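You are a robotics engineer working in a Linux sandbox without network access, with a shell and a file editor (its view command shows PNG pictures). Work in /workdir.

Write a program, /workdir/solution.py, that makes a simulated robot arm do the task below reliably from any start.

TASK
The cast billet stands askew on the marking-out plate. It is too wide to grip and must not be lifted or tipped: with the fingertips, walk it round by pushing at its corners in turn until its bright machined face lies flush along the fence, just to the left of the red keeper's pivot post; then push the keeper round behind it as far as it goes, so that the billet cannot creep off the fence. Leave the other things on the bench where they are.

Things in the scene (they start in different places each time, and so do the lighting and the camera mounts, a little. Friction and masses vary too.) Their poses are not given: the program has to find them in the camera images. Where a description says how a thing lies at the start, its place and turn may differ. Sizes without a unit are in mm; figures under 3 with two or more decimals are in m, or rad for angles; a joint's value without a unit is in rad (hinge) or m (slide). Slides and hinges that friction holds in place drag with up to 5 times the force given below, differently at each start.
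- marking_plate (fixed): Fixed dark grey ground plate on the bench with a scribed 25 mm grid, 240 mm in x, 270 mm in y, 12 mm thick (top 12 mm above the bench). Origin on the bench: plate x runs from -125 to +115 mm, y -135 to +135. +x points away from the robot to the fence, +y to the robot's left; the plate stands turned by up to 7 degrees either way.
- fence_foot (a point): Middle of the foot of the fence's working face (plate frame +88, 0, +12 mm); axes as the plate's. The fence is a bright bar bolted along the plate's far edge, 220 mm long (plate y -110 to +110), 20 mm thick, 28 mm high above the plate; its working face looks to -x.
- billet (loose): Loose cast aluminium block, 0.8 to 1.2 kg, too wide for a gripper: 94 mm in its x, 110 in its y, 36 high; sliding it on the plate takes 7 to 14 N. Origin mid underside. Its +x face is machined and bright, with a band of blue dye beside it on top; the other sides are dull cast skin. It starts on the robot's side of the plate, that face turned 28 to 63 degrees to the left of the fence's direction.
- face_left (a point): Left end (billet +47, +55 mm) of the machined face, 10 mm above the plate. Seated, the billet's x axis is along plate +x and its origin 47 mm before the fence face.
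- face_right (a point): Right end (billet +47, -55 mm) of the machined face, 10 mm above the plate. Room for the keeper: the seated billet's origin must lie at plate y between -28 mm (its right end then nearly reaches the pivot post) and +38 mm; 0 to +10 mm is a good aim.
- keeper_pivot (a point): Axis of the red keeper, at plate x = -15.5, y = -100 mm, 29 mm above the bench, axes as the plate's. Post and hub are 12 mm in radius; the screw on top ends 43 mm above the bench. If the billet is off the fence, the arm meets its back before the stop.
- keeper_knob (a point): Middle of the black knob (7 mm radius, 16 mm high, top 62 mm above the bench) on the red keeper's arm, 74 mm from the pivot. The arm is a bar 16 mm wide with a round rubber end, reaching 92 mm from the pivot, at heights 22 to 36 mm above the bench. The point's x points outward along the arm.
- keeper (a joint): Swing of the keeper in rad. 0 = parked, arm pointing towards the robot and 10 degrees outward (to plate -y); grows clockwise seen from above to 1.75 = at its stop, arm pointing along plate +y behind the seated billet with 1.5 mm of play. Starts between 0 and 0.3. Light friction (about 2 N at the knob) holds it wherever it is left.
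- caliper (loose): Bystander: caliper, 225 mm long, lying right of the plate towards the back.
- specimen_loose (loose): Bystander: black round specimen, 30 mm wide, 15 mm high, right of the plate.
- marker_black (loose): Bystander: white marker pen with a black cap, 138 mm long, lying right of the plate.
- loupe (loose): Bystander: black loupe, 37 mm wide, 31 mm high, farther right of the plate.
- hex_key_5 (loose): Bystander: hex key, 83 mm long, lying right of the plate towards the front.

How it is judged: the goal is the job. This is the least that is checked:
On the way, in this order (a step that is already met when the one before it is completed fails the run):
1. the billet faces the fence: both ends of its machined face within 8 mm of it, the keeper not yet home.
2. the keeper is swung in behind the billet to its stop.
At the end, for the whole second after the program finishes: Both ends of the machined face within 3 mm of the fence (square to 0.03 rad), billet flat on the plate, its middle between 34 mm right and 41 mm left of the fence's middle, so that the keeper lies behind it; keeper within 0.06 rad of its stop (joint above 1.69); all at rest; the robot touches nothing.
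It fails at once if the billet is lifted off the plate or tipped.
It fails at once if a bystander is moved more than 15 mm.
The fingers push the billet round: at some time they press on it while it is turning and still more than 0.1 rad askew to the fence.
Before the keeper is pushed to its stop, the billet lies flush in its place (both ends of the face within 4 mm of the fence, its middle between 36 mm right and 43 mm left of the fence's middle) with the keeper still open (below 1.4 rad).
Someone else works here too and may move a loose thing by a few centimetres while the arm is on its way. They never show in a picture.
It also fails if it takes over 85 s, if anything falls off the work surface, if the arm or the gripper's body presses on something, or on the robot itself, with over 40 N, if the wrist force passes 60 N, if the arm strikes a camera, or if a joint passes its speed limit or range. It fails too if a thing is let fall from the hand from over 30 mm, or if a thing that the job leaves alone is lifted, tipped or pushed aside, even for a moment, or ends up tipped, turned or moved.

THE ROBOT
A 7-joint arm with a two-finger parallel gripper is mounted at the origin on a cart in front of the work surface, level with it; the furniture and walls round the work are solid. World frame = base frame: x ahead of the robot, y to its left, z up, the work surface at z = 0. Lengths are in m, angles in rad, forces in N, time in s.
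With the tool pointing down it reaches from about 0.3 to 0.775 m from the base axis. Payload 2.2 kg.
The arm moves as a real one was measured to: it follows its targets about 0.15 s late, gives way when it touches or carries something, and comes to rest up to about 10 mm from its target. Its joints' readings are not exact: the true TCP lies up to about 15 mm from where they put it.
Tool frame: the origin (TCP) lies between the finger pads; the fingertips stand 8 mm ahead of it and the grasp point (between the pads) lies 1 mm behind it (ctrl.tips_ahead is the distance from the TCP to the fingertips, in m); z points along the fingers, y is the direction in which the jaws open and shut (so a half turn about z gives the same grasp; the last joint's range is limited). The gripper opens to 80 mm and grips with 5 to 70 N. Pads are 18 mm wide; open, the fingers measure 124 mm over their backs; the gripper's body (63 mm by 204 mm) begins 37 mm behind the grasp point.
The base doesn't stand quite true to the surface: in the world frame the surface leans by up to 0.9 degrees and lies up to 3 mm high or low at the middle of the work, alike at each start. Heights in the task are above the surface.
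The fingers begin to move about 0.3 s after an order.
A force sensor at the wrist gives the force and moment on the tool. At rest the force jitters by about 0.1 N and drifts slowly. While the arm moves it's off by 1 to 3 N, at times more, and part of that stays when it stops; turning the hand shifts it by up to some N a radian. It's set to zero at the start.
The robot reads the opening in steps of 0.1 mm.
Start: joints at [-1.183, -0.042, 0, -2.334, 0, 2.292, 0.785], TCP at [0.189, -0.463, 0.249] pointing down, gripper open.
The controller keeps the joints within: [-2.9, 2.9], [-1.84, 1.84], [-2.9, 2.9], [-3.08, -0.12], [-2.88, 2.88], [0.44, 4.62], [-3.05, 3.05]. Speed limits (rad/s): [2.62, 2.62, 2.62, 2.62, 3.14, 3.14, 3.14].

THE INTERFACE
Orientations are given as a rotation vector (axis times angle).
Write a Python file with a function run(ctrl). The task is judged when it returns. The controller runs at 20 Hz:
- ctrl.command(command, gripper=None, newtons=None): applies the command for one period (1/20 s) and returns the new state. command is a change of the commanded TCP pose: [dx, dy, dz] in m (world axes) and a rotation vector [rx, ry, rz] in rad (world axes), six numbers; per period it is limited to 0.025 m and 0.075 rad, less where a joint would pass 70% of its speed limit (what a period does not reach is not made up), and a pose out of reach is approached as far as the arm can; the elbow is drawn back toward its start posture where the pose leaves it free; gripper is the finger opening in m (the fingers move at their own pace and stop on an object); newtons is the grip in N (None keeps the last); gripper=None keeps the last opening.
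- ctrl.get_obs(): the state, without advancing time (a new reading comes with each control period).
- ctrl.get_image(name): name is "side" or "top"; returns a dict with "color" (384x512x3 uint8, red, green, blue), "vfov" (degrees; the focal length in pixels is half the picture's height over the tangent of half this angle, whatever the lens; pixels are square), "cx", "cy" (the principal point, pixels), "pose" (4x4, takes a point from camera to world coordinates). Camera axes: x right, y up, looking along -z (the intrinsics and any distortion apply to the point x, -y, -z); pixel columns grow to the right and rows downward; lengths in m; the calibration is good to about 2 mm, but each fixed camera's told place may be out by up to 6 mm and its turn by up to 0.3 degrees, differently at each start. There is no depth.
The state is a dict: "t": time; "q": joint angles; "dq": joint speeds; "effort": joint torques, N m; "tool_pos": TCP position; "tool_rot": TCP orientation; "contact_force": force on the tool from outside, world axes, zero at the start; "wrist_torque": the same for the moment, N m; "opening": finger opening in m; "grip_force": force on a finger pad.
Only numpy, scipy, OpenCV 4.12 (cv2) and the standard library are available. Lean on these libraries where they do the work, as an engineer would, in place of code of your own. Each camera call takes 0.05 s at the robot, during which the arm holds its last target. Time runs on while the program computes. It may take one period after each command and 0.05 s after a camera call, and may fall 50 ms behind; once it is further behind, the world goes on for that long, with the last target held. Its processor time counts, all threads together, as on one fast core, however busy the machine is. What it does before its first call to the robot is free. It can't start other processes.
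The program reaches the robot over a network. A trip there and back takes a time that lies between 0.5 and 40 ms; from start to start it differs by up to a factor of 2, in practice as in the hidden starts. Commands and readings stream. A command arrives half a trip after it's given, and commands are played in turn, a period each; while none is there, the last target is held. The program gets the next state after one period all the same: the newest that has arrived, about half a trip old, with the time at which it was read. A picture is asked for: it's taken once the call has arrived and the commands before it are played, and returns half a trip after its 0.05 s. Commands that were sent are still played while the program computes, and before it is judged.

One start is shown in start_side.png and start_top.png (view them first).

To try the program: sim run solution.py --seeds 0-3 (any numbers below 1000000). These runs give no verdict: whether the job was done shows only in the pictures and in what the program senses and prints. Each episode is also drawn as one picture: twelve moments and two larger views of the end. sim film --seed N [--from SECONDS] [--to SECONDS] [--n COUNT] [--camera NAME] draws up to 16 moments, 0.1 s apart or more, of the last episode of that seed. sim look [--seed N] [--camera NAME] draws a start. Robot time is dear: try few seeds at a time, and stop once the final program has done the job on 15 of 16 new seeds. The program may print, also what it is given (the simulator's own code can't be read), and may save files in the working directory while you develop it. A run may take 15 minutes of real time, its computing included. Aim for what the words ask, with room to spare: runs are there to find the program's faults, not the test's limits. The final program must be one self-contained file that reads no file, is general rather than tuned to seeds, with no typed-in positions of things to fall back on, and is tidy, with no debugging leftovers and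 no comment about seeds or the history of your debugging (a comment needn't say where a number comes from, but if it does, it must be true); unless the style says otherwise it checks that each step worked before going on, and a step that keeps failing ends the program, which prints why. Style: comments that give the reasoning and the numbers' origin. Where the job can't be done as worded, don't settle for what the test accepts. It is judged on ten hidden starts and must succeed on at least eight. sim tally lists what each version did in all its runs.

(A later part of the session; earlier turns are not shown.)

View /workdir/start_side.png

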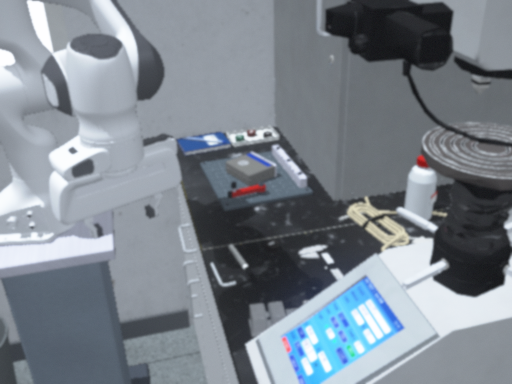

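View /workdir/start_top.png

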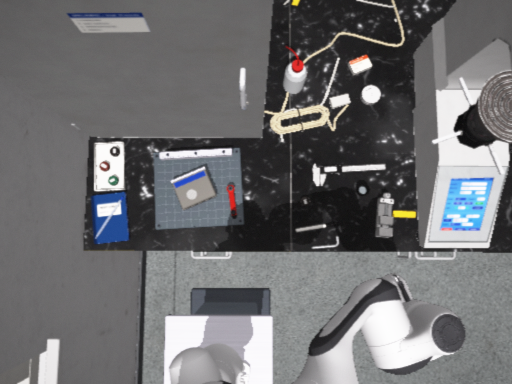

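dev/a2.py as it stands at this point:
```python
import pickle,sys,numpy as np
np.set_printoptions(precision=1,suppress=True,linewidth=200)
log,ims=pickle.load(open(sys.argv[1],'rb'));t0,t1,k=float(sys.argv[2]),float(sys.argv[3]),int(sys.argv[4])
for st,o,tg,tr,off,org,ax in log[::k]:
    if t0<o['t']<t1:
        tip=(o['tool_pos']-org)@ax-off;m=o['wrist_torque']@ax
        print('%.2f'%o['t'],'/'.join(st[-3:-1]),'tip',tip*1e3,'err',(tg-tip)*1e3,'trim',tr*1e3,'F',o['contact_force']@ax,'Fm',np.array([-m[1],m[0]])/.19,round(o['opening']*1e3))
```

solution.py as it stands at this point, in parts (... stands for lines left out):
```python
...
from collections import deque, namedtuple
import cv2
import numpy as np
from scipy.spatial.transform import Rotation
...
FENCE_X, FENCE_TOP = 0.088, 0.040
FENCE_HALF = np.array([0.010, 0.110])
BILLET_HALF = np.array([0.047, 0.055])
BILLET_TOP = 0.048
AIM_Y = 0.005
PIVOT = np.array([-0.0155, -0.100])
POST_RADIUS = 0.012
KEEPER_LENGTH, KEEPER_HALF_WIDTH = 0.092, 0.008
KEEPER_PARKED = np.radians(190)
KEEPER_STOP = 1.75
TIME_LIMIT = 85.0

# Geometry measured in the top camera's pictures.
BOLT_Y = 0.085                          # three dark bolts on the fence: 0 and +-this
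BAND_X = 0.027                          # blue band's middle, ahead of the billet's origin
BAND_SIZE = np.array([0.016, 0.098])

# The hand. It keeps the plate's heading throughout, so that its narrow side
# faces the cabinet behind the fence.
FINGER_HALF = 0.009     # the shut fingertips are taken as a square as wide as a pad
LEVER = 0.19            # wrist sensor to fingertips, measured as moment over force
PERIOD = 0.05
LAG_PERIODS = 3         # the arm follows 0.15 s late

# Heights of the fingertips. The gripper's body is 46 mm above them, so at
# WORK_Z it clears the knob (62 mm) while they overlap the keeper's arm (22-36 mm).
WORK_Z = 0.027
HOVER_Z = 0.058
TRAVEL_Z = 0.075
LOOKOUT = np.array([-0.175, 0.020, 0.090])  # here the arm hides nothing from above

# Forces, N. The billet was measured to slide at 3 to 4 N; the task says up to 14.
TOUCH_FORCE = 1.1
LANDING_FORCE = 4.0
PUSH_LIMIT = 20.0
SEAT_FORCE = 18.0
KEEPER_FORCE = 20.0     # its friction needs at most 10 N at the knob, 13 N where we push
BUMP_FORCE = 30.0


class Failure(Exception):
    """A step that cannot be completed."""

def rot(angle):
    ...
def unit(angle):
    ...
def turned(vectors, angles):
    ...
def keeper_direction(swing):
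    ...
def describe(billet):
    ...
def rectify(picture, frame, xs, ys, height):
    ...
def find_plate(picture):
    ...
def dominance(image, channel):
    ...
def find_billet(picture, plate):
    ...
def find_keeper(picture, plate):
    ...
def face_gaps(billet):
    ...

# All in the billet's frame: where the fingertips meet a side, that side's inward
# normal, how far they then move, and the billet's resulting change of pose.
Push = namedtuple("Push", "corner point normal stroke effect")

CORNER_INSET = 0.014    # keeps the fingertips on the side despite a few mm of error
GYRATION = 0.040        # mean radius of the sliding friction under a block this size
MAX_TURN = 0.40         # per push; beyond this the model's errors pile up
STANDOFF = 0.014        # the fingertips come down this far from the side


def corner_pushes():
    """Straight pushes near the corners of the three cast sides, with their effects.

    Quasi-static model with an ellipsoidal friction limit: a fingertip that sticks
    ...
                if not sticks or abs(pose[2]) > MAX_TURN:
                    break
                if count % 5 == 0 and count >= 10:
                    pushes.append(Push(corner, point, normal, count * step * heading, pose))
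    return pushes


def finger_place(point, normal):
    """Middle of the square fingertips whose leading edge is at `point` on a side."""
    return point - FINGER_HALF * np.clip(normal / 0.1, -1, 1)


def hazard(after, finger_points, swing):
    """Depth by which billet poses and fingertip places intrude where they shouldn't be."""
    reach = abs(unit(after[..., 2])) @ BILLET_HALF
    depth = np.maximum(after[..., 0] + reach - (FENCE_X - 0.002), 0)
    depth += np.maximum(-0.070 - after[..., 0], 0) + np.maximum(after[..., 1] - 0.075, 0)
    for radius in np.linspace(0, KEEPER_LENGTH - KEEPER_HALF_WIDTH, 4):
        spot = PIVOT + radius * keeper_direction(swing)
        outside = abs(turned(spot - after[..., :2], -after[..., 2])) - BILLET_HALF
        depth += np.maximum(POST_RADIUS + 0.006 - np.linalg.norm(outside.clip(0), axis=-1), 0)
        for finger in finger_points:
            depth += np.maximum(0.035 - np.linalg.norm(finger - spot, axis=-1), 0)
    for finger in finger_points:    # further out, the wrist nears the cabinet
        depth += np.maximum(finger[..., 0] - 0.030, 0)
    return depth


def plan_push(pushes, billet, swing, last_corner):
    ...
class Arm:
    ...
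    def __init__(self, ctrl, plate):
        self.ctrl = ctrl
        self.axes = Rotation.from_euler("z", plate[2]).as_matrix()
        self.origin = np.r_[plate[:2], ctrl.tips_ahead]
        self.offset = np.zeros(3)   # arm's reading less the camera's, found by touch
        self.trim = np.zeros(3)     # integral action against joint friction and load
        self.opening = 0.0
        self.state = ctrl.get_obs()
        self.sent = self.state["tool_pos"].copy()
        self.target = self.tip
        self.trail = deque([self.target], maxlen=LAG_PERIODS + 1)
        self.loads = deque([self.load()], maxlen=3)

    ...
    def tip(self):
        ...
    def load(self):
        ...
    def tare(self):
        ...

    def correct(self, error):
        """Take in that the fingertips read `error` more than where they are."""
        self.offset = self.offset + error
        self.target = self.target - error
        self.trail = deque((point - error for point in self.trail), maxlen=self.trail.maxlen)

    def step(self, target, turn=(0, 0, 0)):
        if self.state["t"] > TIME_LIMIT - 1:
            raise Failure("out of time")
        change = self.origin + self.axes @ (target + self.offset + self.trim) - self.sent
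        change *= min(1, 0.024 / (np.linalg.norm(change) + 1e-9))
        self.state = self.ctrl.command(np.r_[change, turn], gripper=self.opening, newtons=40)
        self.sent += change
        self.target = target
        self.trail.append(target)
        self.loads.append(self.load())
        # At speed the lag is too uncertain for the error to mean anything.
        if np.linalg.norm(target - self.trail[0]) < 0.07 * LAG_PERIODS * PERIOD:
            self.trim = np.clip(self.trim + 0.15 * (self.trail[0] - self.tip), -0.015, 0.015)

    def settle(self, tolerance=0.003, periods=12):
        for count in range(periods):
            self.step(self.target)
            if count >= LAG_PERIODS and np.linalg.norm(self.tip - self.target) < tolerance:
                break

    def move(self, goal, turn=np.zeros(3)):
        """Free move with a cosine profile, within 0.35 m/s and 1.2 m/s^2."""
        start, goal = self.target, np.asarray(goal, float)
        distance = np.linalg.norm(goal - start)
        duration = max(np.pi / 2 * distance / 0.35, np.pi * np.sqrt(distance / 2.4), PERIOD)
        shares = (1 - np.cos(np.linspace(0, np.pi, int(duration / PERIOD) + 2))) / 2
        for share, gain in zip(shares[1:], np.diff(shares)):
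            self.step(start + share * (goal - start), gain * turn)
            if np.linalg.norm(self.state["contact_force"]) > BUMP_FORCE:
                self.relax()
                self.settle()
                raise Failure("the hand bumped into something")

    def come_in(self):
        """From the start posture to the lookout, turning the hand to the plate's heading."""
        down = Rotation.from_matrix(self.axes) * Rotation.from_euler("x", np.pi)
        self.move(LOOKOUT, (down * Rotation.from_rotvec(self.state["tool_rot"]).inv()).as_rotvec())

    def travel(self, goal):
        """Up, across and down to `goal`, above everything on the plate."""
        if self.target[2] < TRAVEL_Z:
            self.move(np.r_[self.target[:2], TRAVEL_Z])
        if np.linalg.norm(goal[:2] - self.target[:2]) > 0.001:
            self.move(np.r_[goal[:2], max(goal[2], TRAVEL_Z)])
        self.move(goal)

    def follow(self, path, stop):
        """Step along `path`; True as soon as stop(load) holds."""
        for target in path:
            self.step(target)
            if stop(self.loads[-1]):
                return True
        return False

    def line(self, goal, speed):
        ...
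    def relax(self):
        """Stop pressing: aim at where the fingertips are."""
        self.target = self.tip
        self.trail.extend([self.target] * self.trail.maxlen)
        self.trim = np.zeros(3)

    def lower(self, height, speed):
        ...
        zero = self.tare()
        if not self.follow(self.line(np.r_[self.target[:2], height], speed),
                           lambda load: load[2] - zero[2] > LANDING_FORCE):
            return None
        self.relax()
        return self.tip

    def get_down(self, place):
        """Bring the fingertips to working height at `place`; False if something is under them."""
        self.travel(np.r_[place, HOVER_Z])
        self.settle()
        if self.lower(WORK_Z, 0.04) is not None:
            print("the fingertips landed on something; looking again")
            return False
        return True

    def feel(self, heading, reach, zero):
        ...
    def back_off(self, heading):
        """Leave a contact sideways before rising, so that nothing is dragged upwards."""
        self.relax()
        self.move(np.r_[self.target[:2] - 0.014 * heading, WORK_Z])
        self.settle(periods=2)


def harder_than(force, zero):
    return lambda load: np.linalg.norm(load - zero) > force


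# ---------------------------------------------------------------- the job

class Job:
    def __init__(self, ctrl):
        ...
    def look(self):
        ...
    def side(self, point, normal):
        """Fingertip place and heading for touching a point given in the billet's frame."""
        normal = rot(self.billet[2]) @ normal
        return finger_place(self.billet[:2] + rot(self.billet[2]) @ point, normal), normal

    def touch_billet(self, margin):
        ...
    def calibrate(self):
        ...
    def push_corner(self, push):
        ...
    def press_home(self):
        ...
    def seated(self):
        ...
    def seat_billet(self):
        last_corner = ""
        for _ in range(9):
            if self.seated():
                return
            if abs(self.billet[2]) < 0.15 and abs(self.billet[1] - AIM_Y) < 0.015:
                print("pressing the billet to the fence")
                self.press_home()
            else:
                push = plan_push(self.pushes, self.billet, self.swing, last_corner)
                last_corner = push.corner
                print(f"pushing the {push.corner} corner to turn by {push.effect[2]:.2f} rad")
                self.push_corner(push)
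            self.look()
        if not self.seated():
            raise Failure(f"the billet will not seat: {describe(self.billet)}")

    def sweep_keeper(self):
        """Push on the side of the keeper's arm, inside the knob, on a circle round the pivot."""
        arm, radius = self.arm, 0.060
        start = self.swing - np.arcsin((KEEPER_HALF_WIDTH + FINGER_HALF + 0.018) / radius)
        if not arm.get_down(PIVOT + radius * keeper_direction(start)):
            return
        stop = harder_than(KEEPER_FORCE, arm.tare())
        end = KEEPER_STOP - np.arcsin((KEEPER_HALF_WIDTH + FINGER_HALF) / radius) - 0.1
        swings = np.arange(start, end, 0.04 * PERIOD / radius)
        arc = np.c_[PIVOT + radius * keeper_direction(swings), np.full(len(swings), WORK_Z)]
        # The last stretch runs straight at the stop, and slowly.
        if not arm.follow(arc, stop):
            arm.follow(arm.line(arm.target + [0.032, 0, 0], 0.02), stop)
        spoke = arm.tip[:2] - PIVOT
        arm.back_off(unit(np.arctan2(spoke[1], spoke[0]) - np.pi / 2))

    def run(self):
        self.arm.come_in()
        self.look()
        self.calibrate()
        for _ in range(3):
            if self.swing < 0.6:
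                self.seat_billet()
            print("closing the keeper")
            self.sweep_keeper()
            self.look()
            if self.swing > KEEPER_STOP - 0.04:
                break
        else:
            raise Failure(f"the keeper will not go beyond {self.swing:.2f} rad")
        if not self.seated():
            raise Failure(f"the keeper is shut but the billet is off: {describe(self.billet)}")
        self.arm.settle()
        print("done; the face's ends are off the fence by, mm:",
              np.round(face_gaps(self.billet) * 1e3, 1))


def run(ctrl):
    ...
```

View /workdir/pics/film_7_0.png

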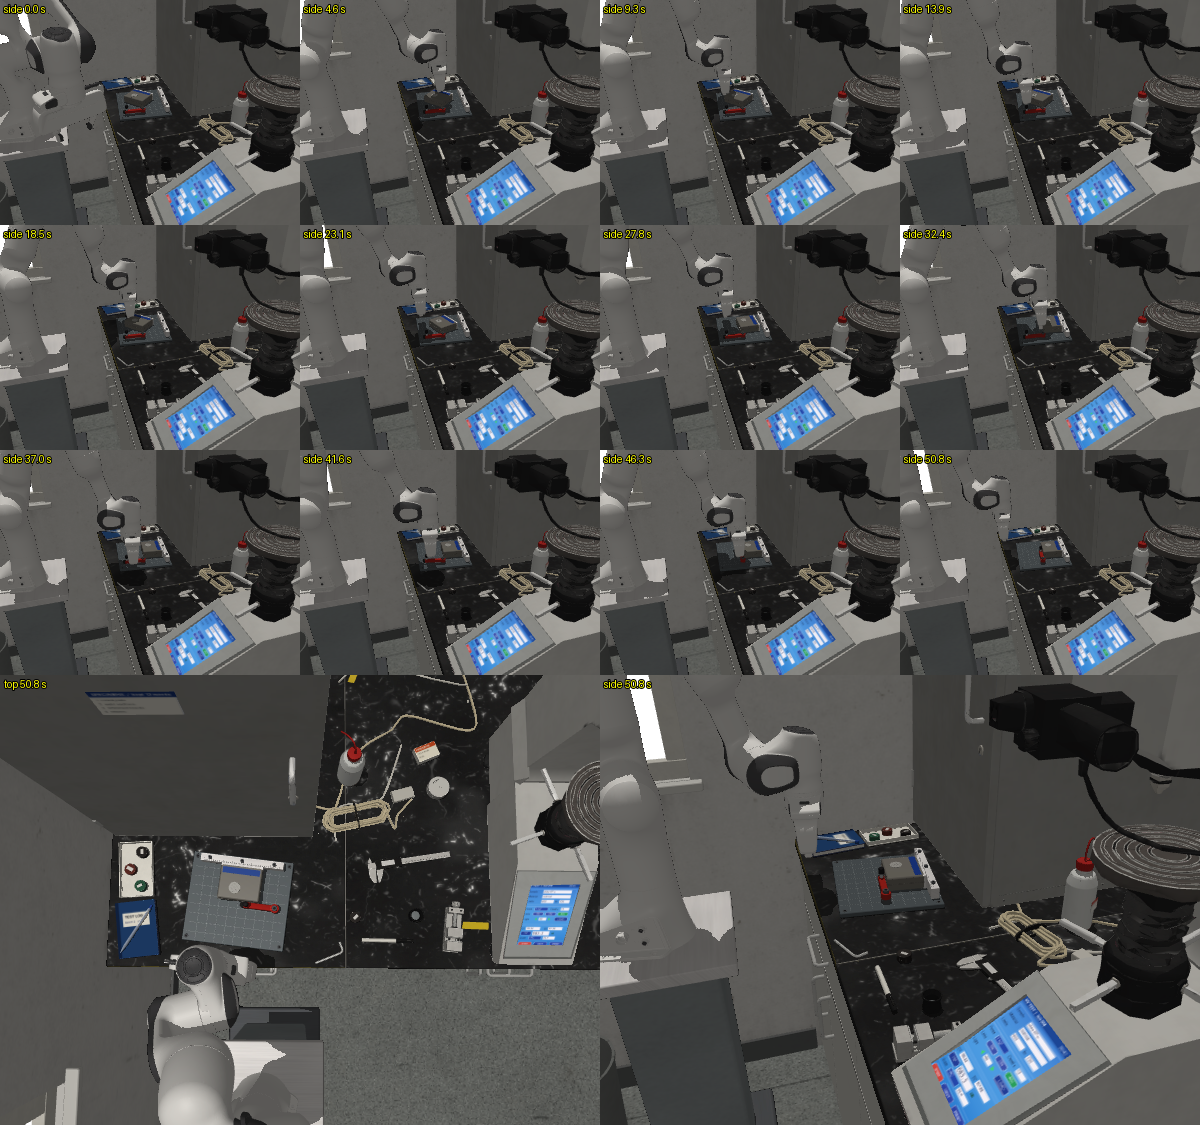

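```bash
cd /workdir; python3 dev/a2.py dev/r_1799216954017.pkl 5 38 3 | grep -v travel/ | grep -v lower/ | cut -c1-150
```

```text
7.05 get_down/settle tip [-89.2 122.8  70.1] err [  4.9   4.1 -12.1] trim [-2.  -0.9  4.1] F [ 0.8  0.2 -0.2] Fm [ 0.1 -0. ] 0
7.20 get_down/settle tip [-90.1 122.1  64.7] err [ 5.8  4.7 -6.7] trim [0.4 1.3 0.3] F [-0.2  0.8 -0.5] Fm [0.2 0.2] 0
7.35 get_down/settle tip [-89.9 124.8  61. ] err [ 5.6  2.  -3. ] trim [ 3.1  3.  -2.1] F [-0.7  0.5  0.2] Fm [0.  0.3] 0
7.50 get_down/settle tip [-87.3 126.8  59.2] err [ 3.   0.1 -1.2] trim [ 5.2  3.6 -3.1] F [0.1 0.6 0.5] Fm [0.1 0.3] 0
8.55 feel/follow tip [-83.9 127.1  26.4] err [-0.4 -0.2  0.6] trim [ 6.2  3.5 -3.4] F [ 0.1  1.1 -0.2] Fm [0.1 0.3] 0
8.70 feel/follow tip [-82.8 126.4  25.8] err [-0.1 -2.9  1.2] trim [ 5.8  3.4 -2.9] F [ 0.2  0.9 -0.2] Fm [0.1 0.4] 0
8.85 feel/follow tip [-81.1 123.3  26.2] err [-0.3 -3.1  0.8] trim [ 5.3  3.  -2.4] F [0.4 0.3 0.2] Fm [0.1 0.3] 0
9.00 feel/follow tip [-80.1 120.   26.2] err [ 0.2 -3.2  0.8] trim [ 4.8  2.6 -2.1] F [ 0.2  0.6 -0.3] Fm [0.1 0.3] 0
9.15 feel/follow tip [-79.1 116.7  26.3] err [ 0.7 -3.4  0.7] trim [ 4.5  2.2 -1.7] F [0.3 0.8 0.4] Fm [0.1 0.3] 0
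9.30 feel/follow tip [-77.8 113.3  26.4] err [ 0.9 -3.3  0.6] trim [ 4.4  1.7 -1.4] F [0.6 1.2 0.1] Fm [-0.   0.2] 0
9.45 feel/follow tip [-76.4 109.9  26.7] err [ 0.9 -3.3  0.3] trim [ 4.4  1.2 -1.2] F [ 0.   1.1 -0.1] Fm [0.  0.3] 0
9.60 feel/follow tip [-75.  106.4  27. ] err [ 0.9 -3.1 -0. ] trim [ 4.4  0.7 -1.1] F [0.2 1.3 0.4] Fm [0.  0.3] 0
9.75 feel/follow tip [-73.5 102.5  27.3] err [ 0.9 -2.6 -0.3] trim [ 4.4  0.4 -1.2] F [0.3 0.8 0.6] Fm [-0.   0.3] 0
9.90 feel/follow tip [-72.1  98.7  27.7] err [ 1.  -2.2 -0.7] trim [ 4.3  0.4 -1.4] F [ 0.1  0.6 -0.1] Fm [-0.   0.3] 0
10.05 back_off/move tip [-71.5  97.   27.7] err [-0.6  1.8 -0. ] trim [-0.   0.1  0. ] F [-0.6  2.8 -0.3] Fm [-1.   2.4] 0
10.20 back_off/move tip [-73.4  99.2  27.1] err [-3.3 10.   0. ] trim [-0.   0.2  0. ] F [0.8 0.2 1. ] Fm [ 0.2 -0.1] 0
11.85 get_down/settle tip [-133.1   23.    68.1] err [  5.7  -0.6 -10.1] trim [-1.1  2.7  2.5] F [-0.5  0.6  0.7] Fm [-0.   0.3] 0
12.00 get_down/settle tip [-133.4   23.1   63.2] err [ 6.  -0.6 -5.2] trim [ 1.5  2.5 -1.1] F [ 0.8  0.  -0.4] Fm [0.1 0.3] 0
12.15 get_down/settle tip [-131.9   23.    60.1] err [ 4.5 -0.5 -2.1] trim [ 4.1  2.2 -2.9] F [ 0.2  0.8 -0.3] Fm [0.  0.3] 0
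13.35 feel/follow tip [-126.1   22.8   25.4] err [1.  0.6 1.6] trim [ 5.9  0.9 -3.4] F [ 0.5  0.6 -0.3] Fm [-0.1  0.2] 0
13.50 feel/follow tip [-122.6   23.7   26.7] err [0.8 1.2 0.3] trim [ 5.4  0.8 -2.8] F [-0.   0.9  0.1] Fm [0.1 0.3] 0
13.65 feel/follow tip [-119.3   24.9   27.8] err [ 0.9  1.5 -0.8] trim [ 4.7  1.  -2.9] F [ 0.7  0.6 -0.2] Fm [0.1 0.3] 0
13.80 feel/follow tip [-116.6   26.2   27.9] err [ 1.6  1.7 -0.9] trim [ 4.2  1.2 -3.3] F [ 0.4  0.3 -0.2] Fm [-0.   0.3] 0
13.95 feel/follow tip [-113.6   27.5   27.4] err [ 2.   1.9 -0.4] trim [ 4.   1.6 -3.6] F [-0.1  1.  -0.2] Fm [-0.   0.3] 0
14.10 feel/follow tip [-110.2   28.9   26.9] err [1.9 1.9 0.1] trim [ 3.9  2.  -3.7] F [0.2 0.9 0.3] Fm [-0.1  0.3] 0
14.25 feel/follow tip [-106.5   30.4   26.6] err [1.6 1.9 0.4] trim [ 3.7  2.4 -3.6] F [0.2 0.4 0.9] Fm [-0.1  0.2] 0
14.40 feel/follow tip [-102.9   31.9   26.6] err [1.4 1.9 0.4] trim [ 3.4  2.8 -3.4] F [0.2 0.8 0.3] Fm [-0.1  0.3] 0
14.55 back_off/move tip [-100.5   33.1   26.4] err [-0.3 -0.3  0.2] trim [0. 0. 0.] F [-2.6  0.   2.1] Fm [-2.8 -0.4] 0
14.70 back_off/move tip [-101.7   32.8   25.8] err [-7.5 -3.6  1. ] trim [-0.1 -0.1  0.1] F [1.3 0.9 0.4] Fm [0.3 0.4] 0
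14.85 back_off/settle tip [-109.9   29.4   22.2] err [-3.8 -2.2  4.8] trim [-0.7 -0.5  0.9] F [-0.1  0.7  0.7] Fm [-0.3  0.1] 0
16.05 look/settle tip [-176.2   21.    90. ] err [ 1.2 -1.  -0. ] trim [-4.8 -1.5  6.5] F [-0.5  0.4 -0.2] Fm [-0.3  0.2] 0
17.46 get_down/settle tip [-53.3 125.3  64.7] err [ 6.9  2.6 -6.7] trim [ 1.3 -0.8  0.2] F [ 0.3  0.4 -0. ] Fm [-0.1  0.1] 0
17.61 get_down/settle tip [-51.1 125.6  59.7] err [ 4.7  2.3 -1.7] trim [ 4.3  0.3 -1.6] F [-0.4  0.9 -0.1] Fm [0.1 0. ] 0
18.81 feel/follow tip [-45.1 127.8  25.7] err [-0.3 -2.1  1.3] trim [ 6.7  1.8 -3. ] F [ 0.4  0.8 -0.2] Fm [0.2 0.3] 0
18.96 feel/follow tip [-43.5 125.3  26.3] err [-0.5 -2.9  0.7] trim [ 6.1  1.6 -2.5] F [ 0.5  0.7 -0.1] Fm [0.2 0.2] 0
19.11 feel/follow tip [-42.4 122.   26.4] err [-0.2 -2.9  0.6] trim [ 5.5  1.3 -2.2] F [ 0.1  0.5 -0.4] Fm [0.2 0.2] 0
19.26 feel/follow tip [-41.7 118.9  26.4] err [ 0.5 -3.2  0.6] trim [ 5.1  1.  -1.9] F [ 0.6  0.2 -0.2] Fm [0.1 0.2] 0
19.41 feel/follow tip [-40.7 116.   26.6] err [ 0.9 -3.6  0.4] trim [ 4.9  0.5 -1.7] F [ 0.1  2.4 -0.6] Fm [-0.5  2.5] 0
19.56 push_corner/follow tip [-40.3 115.2  26.7] err [ 2.7 -6.9  0.3] trim [ 5.1 -0.6 -1.5] F [-0.3  3.3 -0.9] Fm [-0.6  3. ] 0
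19.71 push_corner/follow tip [-37.8 110.4  27.6] err [ 2.8 -6.6 -0.6] trim [ 5.7 -2.5 -1.5] F [-0.7  2.7 -0.7] Fm [-0.3  3. ] 0
19.86 push_corner/follow tip [-34.2 102.4  28. ] err [ 1.9 -3.2 -1. ] trim [ 6.  -3.6 -1.9] F [ 0.1  2.5 -1.1] Fm [-0.2  2.5] 0
20.01 push_corner/follow tip [-30.9  96.2  27.8] err [ 1.2 -1.5 -0.8] trim [ 5.9 -3.3 -2.3] F [-0.2  2.6 -0.2] Fm [-0.4  2.5] 0
20.16 push_corner/follow tip [-28.1  92.6  27.7] err [ 1.1 -2.5 -0.7] trim [ 5.7 -2.7 -2.6] F [-0.4  3.4  0.5] Fm [-0.4  2.6] 0
20.31 push_corner/follow tip [-25.6  89.3  27.7] err [ 1.2 -3.7 -0.7] trim [ 5.4 -2.7 -3. ] F [-0.1  3.2 -0.1] Fm [-0.3  2.7] 0
20.46 push_corner/follow tip [-22.8  85.   27.6] err [ 1.  -3.9 -0.6] trim [ 5.1 -3.1 -3.3] F [ 0.8  3.2 -0.3] Fm [-0.2  2.8] 0
20.61 push_corner/follow tip [-19.9  79.9  27.6] err [ 0.8 -3.4 -0.6] trim [ 4.7 -3.5 -3.5] F [-0.2  2.4  0.6] Fm [0.  2.8] 0
20.76 back_off/move tip [-17.9  76.2  27.4] err [-0.4  0.8  0. ] trim [0. 0. 0.] F [0.3 2.8 1.6] Fm [0.1 2.5] 0
20.91 back_off/move tip [-18.1  77.2  27.3] err [-3.8  8.2 -0.2] trim [-0.2  0.4  0. ] F [-0.1 -0.6 -0.1] Fm [ 0.2 -0.2] 0
21.06 back_off/settle tip [-21.7  85.3  25.9] err [-2.1  4.5  1.1] trim [-0.6  1.2  0.2] F [-0.2  0.8 -0. ] Fm [-0.1  0.4] 0
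22.56 look/settle tip [-179.8   22.2   89.4] err [ 4.8 -2.2  0.6] trim [-2.7  0.7  4.2] F [0.2 0.5 0.4] Fm [-0.2  0.1] 0
23.66 get_down/settle tip [-114.7    6.6   62.3] err [ 4.   1.2 -4.3] trim [ 4.2 -0.7 -2.2] F [-0.6  0.4 -0.3] Fm [-0.   0.2] 54
23.81 get_down/settle tip [-112.6    6.4   56.7] err [1.9 1.5 1.3] trim [ 5.8 -0.1 -2.8] F [ 0.3  0.  -0.3] Fm [0.1 0.3] 55
24.86 press_home/follow tip [-109.7    7.7   25.2] err [1.  0.2 1.8] trim [ 6.3  0.7 -3.6] F [ 0.3  0.6 -0. ] Fm [0.  0.2] 55
25.01 press_home/follow tip [-105.3    7.8   26.5] err [2.5 0.1 0.5] trim [ 5.7  0.7 -2.9] F [ 0.8  0.1 -0.1] Fm [0.  0.3] 55
25.16 press_home/follow tip [-99.1   7.8  28.3] err [ 2.2  0.  -1.3] trim [ 4.9  0.7 -3. ] F [0.9 0.8 0.3] Fm [0.  0.3] 55
25.31 press_home/follow tip [-93.8   7.8  28.3] err [ 2.8  0.  -1.3] trim [ 4.2  0.7 -3.6] F [0.4 0.4 0.3] Fm [-0.   0.2] 55
25.46 press_home/follow tip [-90.1   8.7  27.7] err [ 5.  -0.8 -0.7] trim [ 4.   0.7 -4. ] F [-2.5  1.4  2.1] Fm [-2.7  1.7] 55
25.61 press_home/follow tip [-84.8   9.4  27.6] err [ 5.6 -1.6 -0.6] trim [ 4.7  0.1 -4.3] F [-3.3  1.7  2.7] Fm [-4.2  1.2] 55
25.76 press_home/follow tip [-78.8   8.3  27.6] err [ 5.5 -0.5 -0.6] trim [ 5.4 -0.4 -4.6] F [-3.2  1.4  2.3] Fm [-3.5  1. ] 55
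25.91 press_home/follow tip [-72.    7.2  27.6] err [ 4.6  0.7 -0.6] trim [ 6.  -0.4 -4.9] F [-2.6  1.2  2.8] Fm [-3.4  0.7] 55
26.06 press_home/follow tip [-65.4   6.7  27.6] err [ 3.9  1.2 -0.6] trim [ 6.2 -0.  -5.1] F [-1.8  0.3  3.5] Fm [-3.5  0.2] 55
26.21 press_home/follow tip [-59.3   6.7  27.6] err [ 3.8  1.2 -0.6] trim [ 6.1  0.5 -5.4] F [-2.4  0.7  3.4] Fm [-3.6  0. ] 55
26.36 press_home/follow tip [-53.4   6.9  27.6] err [ 3.9  0.9 -0.6] trim [ 6.1  1.  -5.7] F [-3.2  0.3  3.6] Fm [-3.6 -0.3] 55
26.51 press_home/follow tip [-47.7   7.3  27.6] err [ 4.   0.6 -0.6] trim [ 6.1  1.4 -6. ] F [-3.4  0.6  3.4] Fm [-3.7 -0.3] 55
26.66 press_home/follow tip [-41.8   7.6  27.5] err [ 4.1  0.3 -0.5] trim [ 6.1  1.6 -6.2] F [-3.2  0.5  4.2] Fm [-3.7 -0.3] 55
26.81 press_home/follow tip [-36.    7.9  27.2] err [ 4.2 -0.  -0.2] trim [ 6.2  1.7 -6.4] F [-3.5  0.3  4.1] Fm [-3.6 -0.1] 55
26.96 press_home/follow tip [-30.1   8.   26.7] err [ 4.1 -0.2  0.3] trim [ 6.3  1.6 -6.4] F [-3.5  0.8  4.4] Fm [-3.7 -0.1] 55
27.11 press_home/follow tip [-24.    8.1  26.7] err [ 4.  -0.2  0.3] trim [ 6.3  1.5 -6.3] F [-3.6  0.2  4.1] Fm [-3.6 -0.1] 55
27.26 press_home/follow tip [-18.7   8.   26.7] err [ 1.6 -0.2  0.3] trim [ 6.4  1.4 -6.2] F [-3.1  0.5  4.2] Fm [-3.3  0.1] 55
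27.41 press_home/follow tip [-15.7   8.   26.3] err [ 1.5 -0.2  0.7] trim [ 6.1  1.4 -6. ] F [-3.2  0.9  4. ] Fm [-3.6  0.1] 55
27.56 press_home/follow tip [-13.2   8.   26.3] err [ 1.9 -0.1  0.7] trim [ 6.   1.3 -5.7] F [-2.8  0.5  3.4] Fm [-3.5 -0. ] 55
27.71 press_home/follow tip [-10.6   7.9  26.4] err [ 2.2 -0.1  0.6] trim [ 6.   1.2 -5.4] F [-3.1  0.7  3.3] Fm [-3.6 -0. ] 55
27.86 press_home/follow tip [-9.5  7.9 26.4] err [ 4.  -0.   0.6] trim [ 6.3  1.2 -5.1] F [-6.   0.6  4.1] Fm [-6.5  0.3] 55
28.01 press_home/follow tip [-9.4  7.8 26.5] err [6.8 0.  0.5] trim [ 7.6  1.2 -4.8] F [-8.4  0.4  4.8] Fm [-9.2 -0. ] 55
28.16 press_home/follow tip [-9.3  7.7 26.7] err [9.6 0.1 0.3] trim [10.2  1.2 -4.6] F [-12.2   0.3   5.5] Fm [-13.   -0.5] 55
28.31 press_home/follow tip [-9.2  7.6 26.8] err [12.5  0.2  0.2] trim [14.1  1.3 -4.5] F [-17.   -0.4   6.8] Fm [-17.9  -1. ] 55
28.46 back_off/move tip [-10.2   7.4  26.4] err [-3.9  0.3  0.5] trim [ 0.  0. -0.] F [-0.1  0.9  1.1] Fm [-0.7  0.8] 55
28.61 back_off/settle tip [-16.4   6.4  22.2] err [-6.9  1.3  4.8] trim [0.1 0.2 0.5] F [ 0.4 -0.1  0.2] Fm [0.1 0.2] 55
30.26 look/settle tip [-181.4   19.    91.9] err [ 6.4  1.  -1.9] trim [-2.7  1.5  4.8] F [-0.2  0.8  0.4] Fm [-0.1  0.2] 0
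31.66 get_down/settle tip [ -68.  -131.5   63.7] err [ 4.1 -3.9 -5.7] trim [ 2.6  1.6 -0.4] F [ 0.7  0.3 -0.9] Fm [-0.2  0.4] 0
31.81 get_down/settle tip [ -66.8 -132.5   59.1] err [ 2.9 -3.  -1.1] trim [ 4.4 -0.1 -1.8] F [-0.1  0.7 -0.3] Fm [0.  0.3] 0
32.86 sweep_keeper/follow tip [ -63.3 -135.7   26.2] err [-0.6  0.2  0.8] trim [ 6.3 -1.4 -3.3] F [0.2 0.7 0.3] Fm [0.1 0.2] 0
33.01 sweep_keeper/follow tip [ -62.7 -135.4   25.7] err [-3.4  3.3  1.3] trim [ 5.9 -1.3 -2.8] F [-0.5  0.9  0.4] Fm [-0.2  0.1] 0
33.16 sweep_keeper/follow tip [ -62.7 -132.2   25.1] err [-6.4  5.3  1.9] trim [ 4.8 -0.9 -2.2] F [0.2 1.  0.8] Fm [0.2 0.1] 0
33.31 sweep_keeper/follow tip [ -63.3 -130.    24.3] err [-8.3  8.5  2.7] trim [ 2.5  0.1 -1.1] F [ 1.6 -2.7  4.3] Fm [ 1.3 -2.5] 0
33.46 sweep_keeper/follow tip [ -64.  -126.4   24.1] err [-9.4 10.6  2.9] trim [-0.8  2.7  0.1] F [ 4.1 -3.   2. ] Fm [ 3.7 -3.7] 0
33.61 sweep_keeper/follow tip [ -67.1 -119.3   23.7] err [-7.6  9.4  3.3] trim [-4.3  5.6  1.5] F [ 7.9 -5.5 -3.2] Fm [ 7.7 -7.4] 0
33.76 sweep_keeper/follow tip [ -68.6 -111.6   24.2] err [-6.8  7.7  2.8] trim [-7.4  7.9  3.1] F [ 7.4 -4.9 -0.8] Fm [ 6.8 -5.5] 0
33.91 sweep_keeper/follow tip [ -73.1 -102.1   25.4] err [-2.4  4.2  1.6] trim [-9.7  9.   4.1] F [ 4.7 -4.8 -0.4] Fm [ 4.9 -4.9] 0
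34.06 sweep_keeper/follow tip [-76.5 -95.5  26.6] err [1.5 3.6 0.4] trim [-10.2   8.9   4.7] F [ 5.6 -5.4 -1.3] Fm [ 5.3 -5.7] 0
34.21 sweep_keeper/follow tip [-77.2 -90.1  28. ] err [ 3.4  4.1 -1. ] trim [-9.5  8.9  4.7] F [ 4.  -5.8  0.7] Fm [ 4.3 -5.7] 0
34.36 sweep_keeper/follow tip [-78.1 -82.1  28. ] err [ 5.9  1.8 -1. ] trim [-8.2  8.9  4. ] F [-1.4 -2.   2.7] Fm [-1.7 -1.1] 0
34.51 sweep_keeper/follow tip [-79.  -71.7  26.7] err [ 9.1 -3.   0.3] trim [-5.5  7.3  3.9] F [-0.4  0.4  0.3] Fm [-1.2 -0.8] 0
34.66 sweep_keeper/follow tip [-77.2 -67.6  27.2] err [10.  -1.8 -0.2] trim [-2.   4.2  4. ] F [-1.2 -0.4 -1.6] Fm [-1.9 -1.2] 0
34.81 sweep_keeper/follow tip [-74.2 -65.6  28.4] err [10.4  1.2 -1.4] trim [1.7 2.4 3.7] F [-3.   0.3 -2.4] Fm [-3.2 -0.4] 0
34.96 sweep_keeper/follow tip [-68.2 -61.6  30.6] err [ 8.2  1.8 -3.6] trim [5.1 1.6 2.8] F [-3.  -0.2 -1.5] Fm [-3.3 -0.2] 0
35.11 sweep_keeper/follow tip [-61.2 -56.9  31.1] err [ 5.4  1.3 -4.1] trim [7.2 1.  1. ] F [-2.9  1.1  0.1] Fm [-3.7  0.9] 0
35.26 sweep_keeper/follow tip [-54.1 -52.6  30.8] err [ 2.9  0.9 -3.8] trim [ 7.9  0.3 -0.8] F [-2.6  1.   0.9] Fm [-3.3  1.2] 0
35.41 sweep_keeper/follow tip [-47.8 -49.9  30.2] err [ 1.6  1.5 -3.2] trim [ 7.5 -0.3 -2.5] F [-1.5  2.1  2.2] Fm [-3.  1.] 0
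35.56 sweep_keeper/follow tip [-42.4 -48.4  29. ] err [ 1.5  2.7 -2. ] trim [ 6.7 -0.4 -3.7] F [-1.5  0.5  2.5] Fm [-2.5  0.2] 0
35.71 sweep_keeper/follow tip [-37.6 -46.9  27.8] err [ 0.6  2.1 -0.8] trim [ 5.8  0.2 -4.5] F [-1.4 -0.3  2.8] Fm [-2.3 -0.1] 0
35.86 sweep_keeper/follow tip [-34.8 -46.2  26.6] err [0.6 1.4 0.4] trim [ 5.1  1.1 -4.6] F [-1.7  0.7  2.2] Fm [-2.2 -0.1] 0
36.01 sweep_keeper/follow tip [-32.6 -45.7  26.2] err [1.3 0.9 0.8] trim [ 4.7  1.6 -4.3] F [-2.2  0.1  1.9] Fm [-2.2 -0.3] 0
36.16 sweep_keeper/follow tip [-30.3 -45.3  26.2] err [2.  0.5 0.8] trim [ 4.5  2.  -4. ] F [-1.8  0.4  1. ] Fm [-2.3 -0.5] 0
36.31 sweep_keeper/follow tip [-27.8 -45.   26.3] err [2.4 0.2 0.7] trim [ 4.6  2.2 -3.6] F [-1.6 -0.   0.6] Fm [-2.3 -0.5] 0
36.46 sweep_keeper/follow tip [-26.4 -44.8  26.2] err [3.8 0.  0.8] trim [ 4.8  2.2 -3.3] F [-4.9 -1.5  3. ] Fm [-5.6 -1.8] 0
36.61 sweep_keeper/follow tip [-26.2 -44.8  26.3] err [ 6.6 -0.   0.7] trim [ 6.1  2.2 -3. ] F [-7.5 -2.6  2.4] Fm [-7.9 -3.3] 0
36.76 sweep_keeper/follow tip [-26.  -44.9  26.5] err [9.3 0.  0.5] trim [ 8.6  2.2 -2.7] F [-10.5  -2.8   3.1] Fm [-11.5  -3.5] 0
36.91 sweep_keeper/follow tip [-25.8 -44.9  26.6] err [12.   0.1  0.4] trim [12.3  2.3 -2.5] F [-15.3  -2.9   4.5] Fm [-16.2  -3.7] 0
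37.06 back_off/move tip [-25.6 -45.   26.8] err [-0.1  0.  -0. ] trim [0. 0. 0.] F [-20.1  -3.6   4.8] Fm [-20.8  -4.8] 0
37.21 back_off/move tip [-28.4 -45.   25.1] err [-6.3 -1.6  1.9] trim [0.2 0.  0.1] F [1.  0.5 0.6] Fm [0.5 0.1] 0
37.36 back_off/settle tip [-35.4 -45.6  20.7] err [-4.  -1.9  6.3] trim [-0.  -0.3  1.3] F [-0.2  1.4  0.2] Fm [-0.1  0. ] 0
```

```bash
cd /workdir; python3 - <<'E'
s=open('solution.py').read()
def R(a,b):
    global s
    assert s.count(a)==1,(s.count(a),a)
    s=s.replace(a,b)
def between(a,b,new):
    global s
    i=s.index(a);j=s.index(b,i);s=s[:i]+new+s[j:]
R("BAND_X = 0.027","BAND_X = 0.028")
between("# The hand. It keeps","LEVER =","""# The hand. Near the billet it keeps the plate's heading, so that its narrow side
# faces the cabinet behind the fence.
FINGER_RADIUS = 0.009   # touches show the shut fingertips to be about round, a pad wide
""")
between("def finger_place","def hazard","")
s=s.replace("FINGER_HALF","FINGER_RADIUS")
R("return finger_place(self.billet[:2] + rot(self.billet[2]) @ point, normal), normal","return self.billet[:2] + rot(self.billet[2]) @ point - FINGER_RADIUS * normal, normal")
R("""        self.target = self.tip
        self.trail = deque([self""","""        across = self.axes.T @ Rotation.from_rotvec(self.state["tool_rot"]).apply([1, 0, 0])
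        self.yaw = np.arctan2(across[1], across[0])     # the hand starts pointing down
        self.target = self.tip
        self.trail = deque([self""")
R("def step(self, target, turn=(0, 0, 0)):","def step(self, target, turn=0.0):")
R("np.r_[change, turn]","np.r_[change, 0, 0, turn]")
R("        self.sent += change\n","        self.sent += change\n        self.yaw += turn\n")
between("    def move(self","            if np.linalg.norm(self.state[\"contact","""    def move(self, goal, turn=0.0):
        \"\"\"Free move with a cosine profile, within 0.35 m/s, 1.2 m/s^2 and 1.3 rad/s.\"\"\"
        start = self.target
        distance = np.linalg.norm(goal - start)
        duration = max(np.pi / 2 * distance / 0.35, np.pi * np.sqrt(distance / 2.4),
                       np.pi / 2 * abs(turn) / 1.3)
        shares = (1 - np.cos(np.linspace(0, np.pi, int(duration / PERIOD) + 2))) / 2
        for share, gain in zip(shares[1:], np.diff(shares)):
            self.step(start + share * (goal - start), gain * turn)
""")
between("    def come_in","    def follow","""    def travel(self, goal, yaw=0.0):
        \"\"\"Up, across and down to `goal`, above everything on the plate.\"\"\"
        if self.target[2] < TRAVEL_Z:
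            self.move(np.r_[self.target[:2], TRAVEL_Z])
        self.move(np.r_[goal[:2], max(goal[2], TRAVEL_Z)], yaw - self.yaw)
        if goal[2] < TRAVEL_Z:
            self.move(goal)

""")
R("def get_down(self, place):","def get_down(self, place, yaw=0.0):")
R("self.travel(np.r_[place, HOVER_Z])","self.travel(np.r_[place, HOVER_Z], yaw)")
between('        """Leave a contact','def harder','''        """Leave a contact on a slant: straight up would drag, and going level the arm sags."""
        self.relax()
        self.move(np.r_[self.target[:2] - 0.022 * heading, WORK_Z + 0.015])


''')
between("    def sweep_keeper","    def run(self)",'''    def sweep_keeper(self):
        """Push the keeper round by the side of its arm, near the knob.

        The hand turns with it, so the fingers' flat edges stay on it and cannot wedge
        against the knob, and the circle's radius yields to any force along the arm.
        """
        arm, radius = self.arm, SWEEP_RADIUS

        def hand_for(swing):
            yaw = KEEPER_PARKED - swing - np.pi / 2
            behind = (KEEPER_HALF_WIDTH + FINGER_RADIUS) * unit(yaw)
            return PIVOT + radius * keeper_direction(swing) - behind, yaw

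        start = self.swing - STANDOFF / radius
        if not arm.get_down(*hand_for(start)):
            return
        zero = arm.tare()
        stop = harder_than(KEEPER_FORCE, zero)
        for swing in np.arange(start, KEEPER_STOP - 0.05, 0.035 * PERIOD / radius):
            radial = (arm.loads[-1] - zero)[:2] @ keeper_direction(swing)
            radius = np.clip(radius + 0.0001 * radial, SWEEP_RADIUS - 0.008, SWEEP_RADIUS + 0.008)
            place, yaw = hand_for(swing)
            arm.step(np.r_[place, WORK_Z], yaw - arm.yaw)
            if stop(arm.loads[-1]):
                break
        else:   # the last stretch runs straight at the stop, and slowly
            arm.follow(arm.line(arm.target + [0.028, 0, 0], 0.02), stop)
        arm.back_off(unit(arm.yaw))

''')
R("        self.arm.come_in()\n","")
R("LOOKOUT = ","SWEEP_RADIUS = 0.068    # where on the keeper's arm they push\nLOOKOUT = ")
R("13 N where we push","12 N where we push")
R("MAX_TURN = 0.40","MAX_TURN = 0.33")
R("STANDOFF = 0.014","STANDOFF = 0.016")
R("abs(self.billet[2]) < 0.15","abs(self.billet[2]) < 0.12")
open('solution.py','w').write(s)
E
cat solution.py dev/wrap.py > dev/s.py; sim run dev/s.py --seeds 0,2,3,4
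```

```text
seed 0: ran (53.06 s)
  peaks (forces smoothed over 0.04 s; joint_speed as a share of its limit): {'wrist_N': 20.62, 'joint_speed': 0.51}
  printed:
    3.0 s: billet x -19.8 mm, y 24.4 mm, 0.841 rad; keeper 0.166 rad
    15.5 s: billet x -17.5 mm, y 25.6 mm, 0.819 rad; keeper 0.166 rad
    arm less camera, mm: [-9.8 -2.   4.2]
    pushing the back right corner to turn by -0.32 rad
    21.3 s: billet x -31.1 mm, y 51.8 mm, 0.497 rad; keeper 0.166 rad
    pushing the front left corner to turn by -0.28 rad
    27.7 s: billet x -26.1 mm, y 4.3 mm, 0.303 rad; keeper 0.166 rad
    pushing the back left corner to turn by -0.32 rad
    33.4 s: billet x -14.4 mm, y 5.5 mm, 0.001 rad; keeper 0.166 rad
    pressing the billet to the fence
    40.7 s: billet x 41.2 mm, y 4.3 mm, -0.001 rad; keeper 0.166 rad
    closing the keeper
    51.1 s: billet x 41.2 mm, y 4.4 mm, -0.002 rad; keeper 1.741 rad
    done; the face's ends are off the fence by, mm: [-0.3 -0.1]
    /workdir/dev/r_1799217186092.pkl
seed 2: ran (47.11 s)
  peaks (forces smoothed over 0.04 s; joint_speed as a share of its limit): {'wrist_N': 20.59, 'joint_speed': 0.5}
  printed:
    3.0 s: billet x -32.1 mm, y 29.8 mm, 0.624 rad; keeper 0.095 rad
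    15.5 s: billet x -27.9 mm, y 29.5 mm, 0.606 rad; keeper 0.095 rad
    arm less camera, mm: [-9.4  0.8  4.3]
    pushing the front left corner to turn by -0.27 rad
    21.7 s: billet x -18.3 mm, y 2.7 mm, 0.363 rad; keeper 0.095 rad
    pushing the back left corner to turn by -0.32 rad
    27.4 s: billet x -7.5 mm, y 4.3 mm, 0.066 rad; keeper 0.094 rad
    pressing the billet to the fence
    34.6 s: billet x 41.9 mm, y 0.7 mm, -0.004 rad; keeper 0.094 rad
    closing the keeper
    45.2 s: billet x 41.9 mm, y 0.7 mm, -0.004 rad; keeper 1.762 rad
    done; the face's ends are off the fence by, mm: [-1.1 -0.6]
    /workdir/dev/r_1799217191556.pkl
seed 3: ran (40.76 s)
  peaks (forces smoothed over 0.04 s; joint_speed as a share of its limit): {'wrist_N': 20.2, 'joint_speed': 0.45}
  printed:
    2.4 s: billet x -27.5 mm, y 31.9 mm, 0.387 rad; keeper 0.196 rad
    14.9 s: billet x -24.7 mm, y 31.3 mm, 0.375 rad; keeper 0.197 rad
    arm less camera, mm: [-1.9  8.8  3.9]
    pushing the front left corner to turn by -0.32 rad
    21.3 s: billet x -24.0 mm, y 0.7 mm, 0.067 rad; keeper 0.196 rad
    pressing the billet to the fence
    28.6 s: billet x 41.6 mm, y -0.7 mm, 0.009 rad; keeper 0.197 rad
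    closing the keeper
    38.8 s: billet x 41.6 mm, y -0.7 mm, 0.009 rad; keeper 1.768 rad
    done; the face's ends are off the fence by, mm: [-0.1 -1. ]
    /workdir/dev/r_1799217166806.pkl
seed 4: ran (41.06 s)
  peaks (forces smoothed over 0.04 s; joint_speed as a share of its limit): {'wrist_N': 20.32, 'joint_speed': 0.48}
  printed:
    2.5 s: billet x -6.8 mm, y 46.7 mm, 0.310 rad; keeper 0.279 rad
    15.6 s: billet x -4.1 mm, y 45.6 mm, 0.303 rad; keeper 0.279 rad
    arm less camera, mm: [5.3 5.2 3.9]
    pushing the front left corner to turn by -0.28 rad
    22.4 s: billet x -12.2 mm, y 2.1 mm, 0.028 rad; keeper 0.279 rad
    pressing the billet to the fence
    29.4 s: billet x 41.4 mm, y 1.0 mm, -0.013 rad; keeper 0.279 rad
    closing the keeper
    39.1 s: billet x 41.4 mm, y 1.0 mm, -0.013 rad; keeper 1.767 rad
    done; the face's ends are off the fence by, mm: [-1.1  0.3]
    /workdir/dev/r_1799217170713.pkl
seed 0 drawn, picture: /workdir/pics/film_11_0.png
seed 2 drawn, picture: /workdir/pics/film_11_2.png
seed 3 drawn, picture: /workdir/pics/film_11_3.png
seed 4 drawn, picture: /workdir/pics/film_11_4.png
4 run
```

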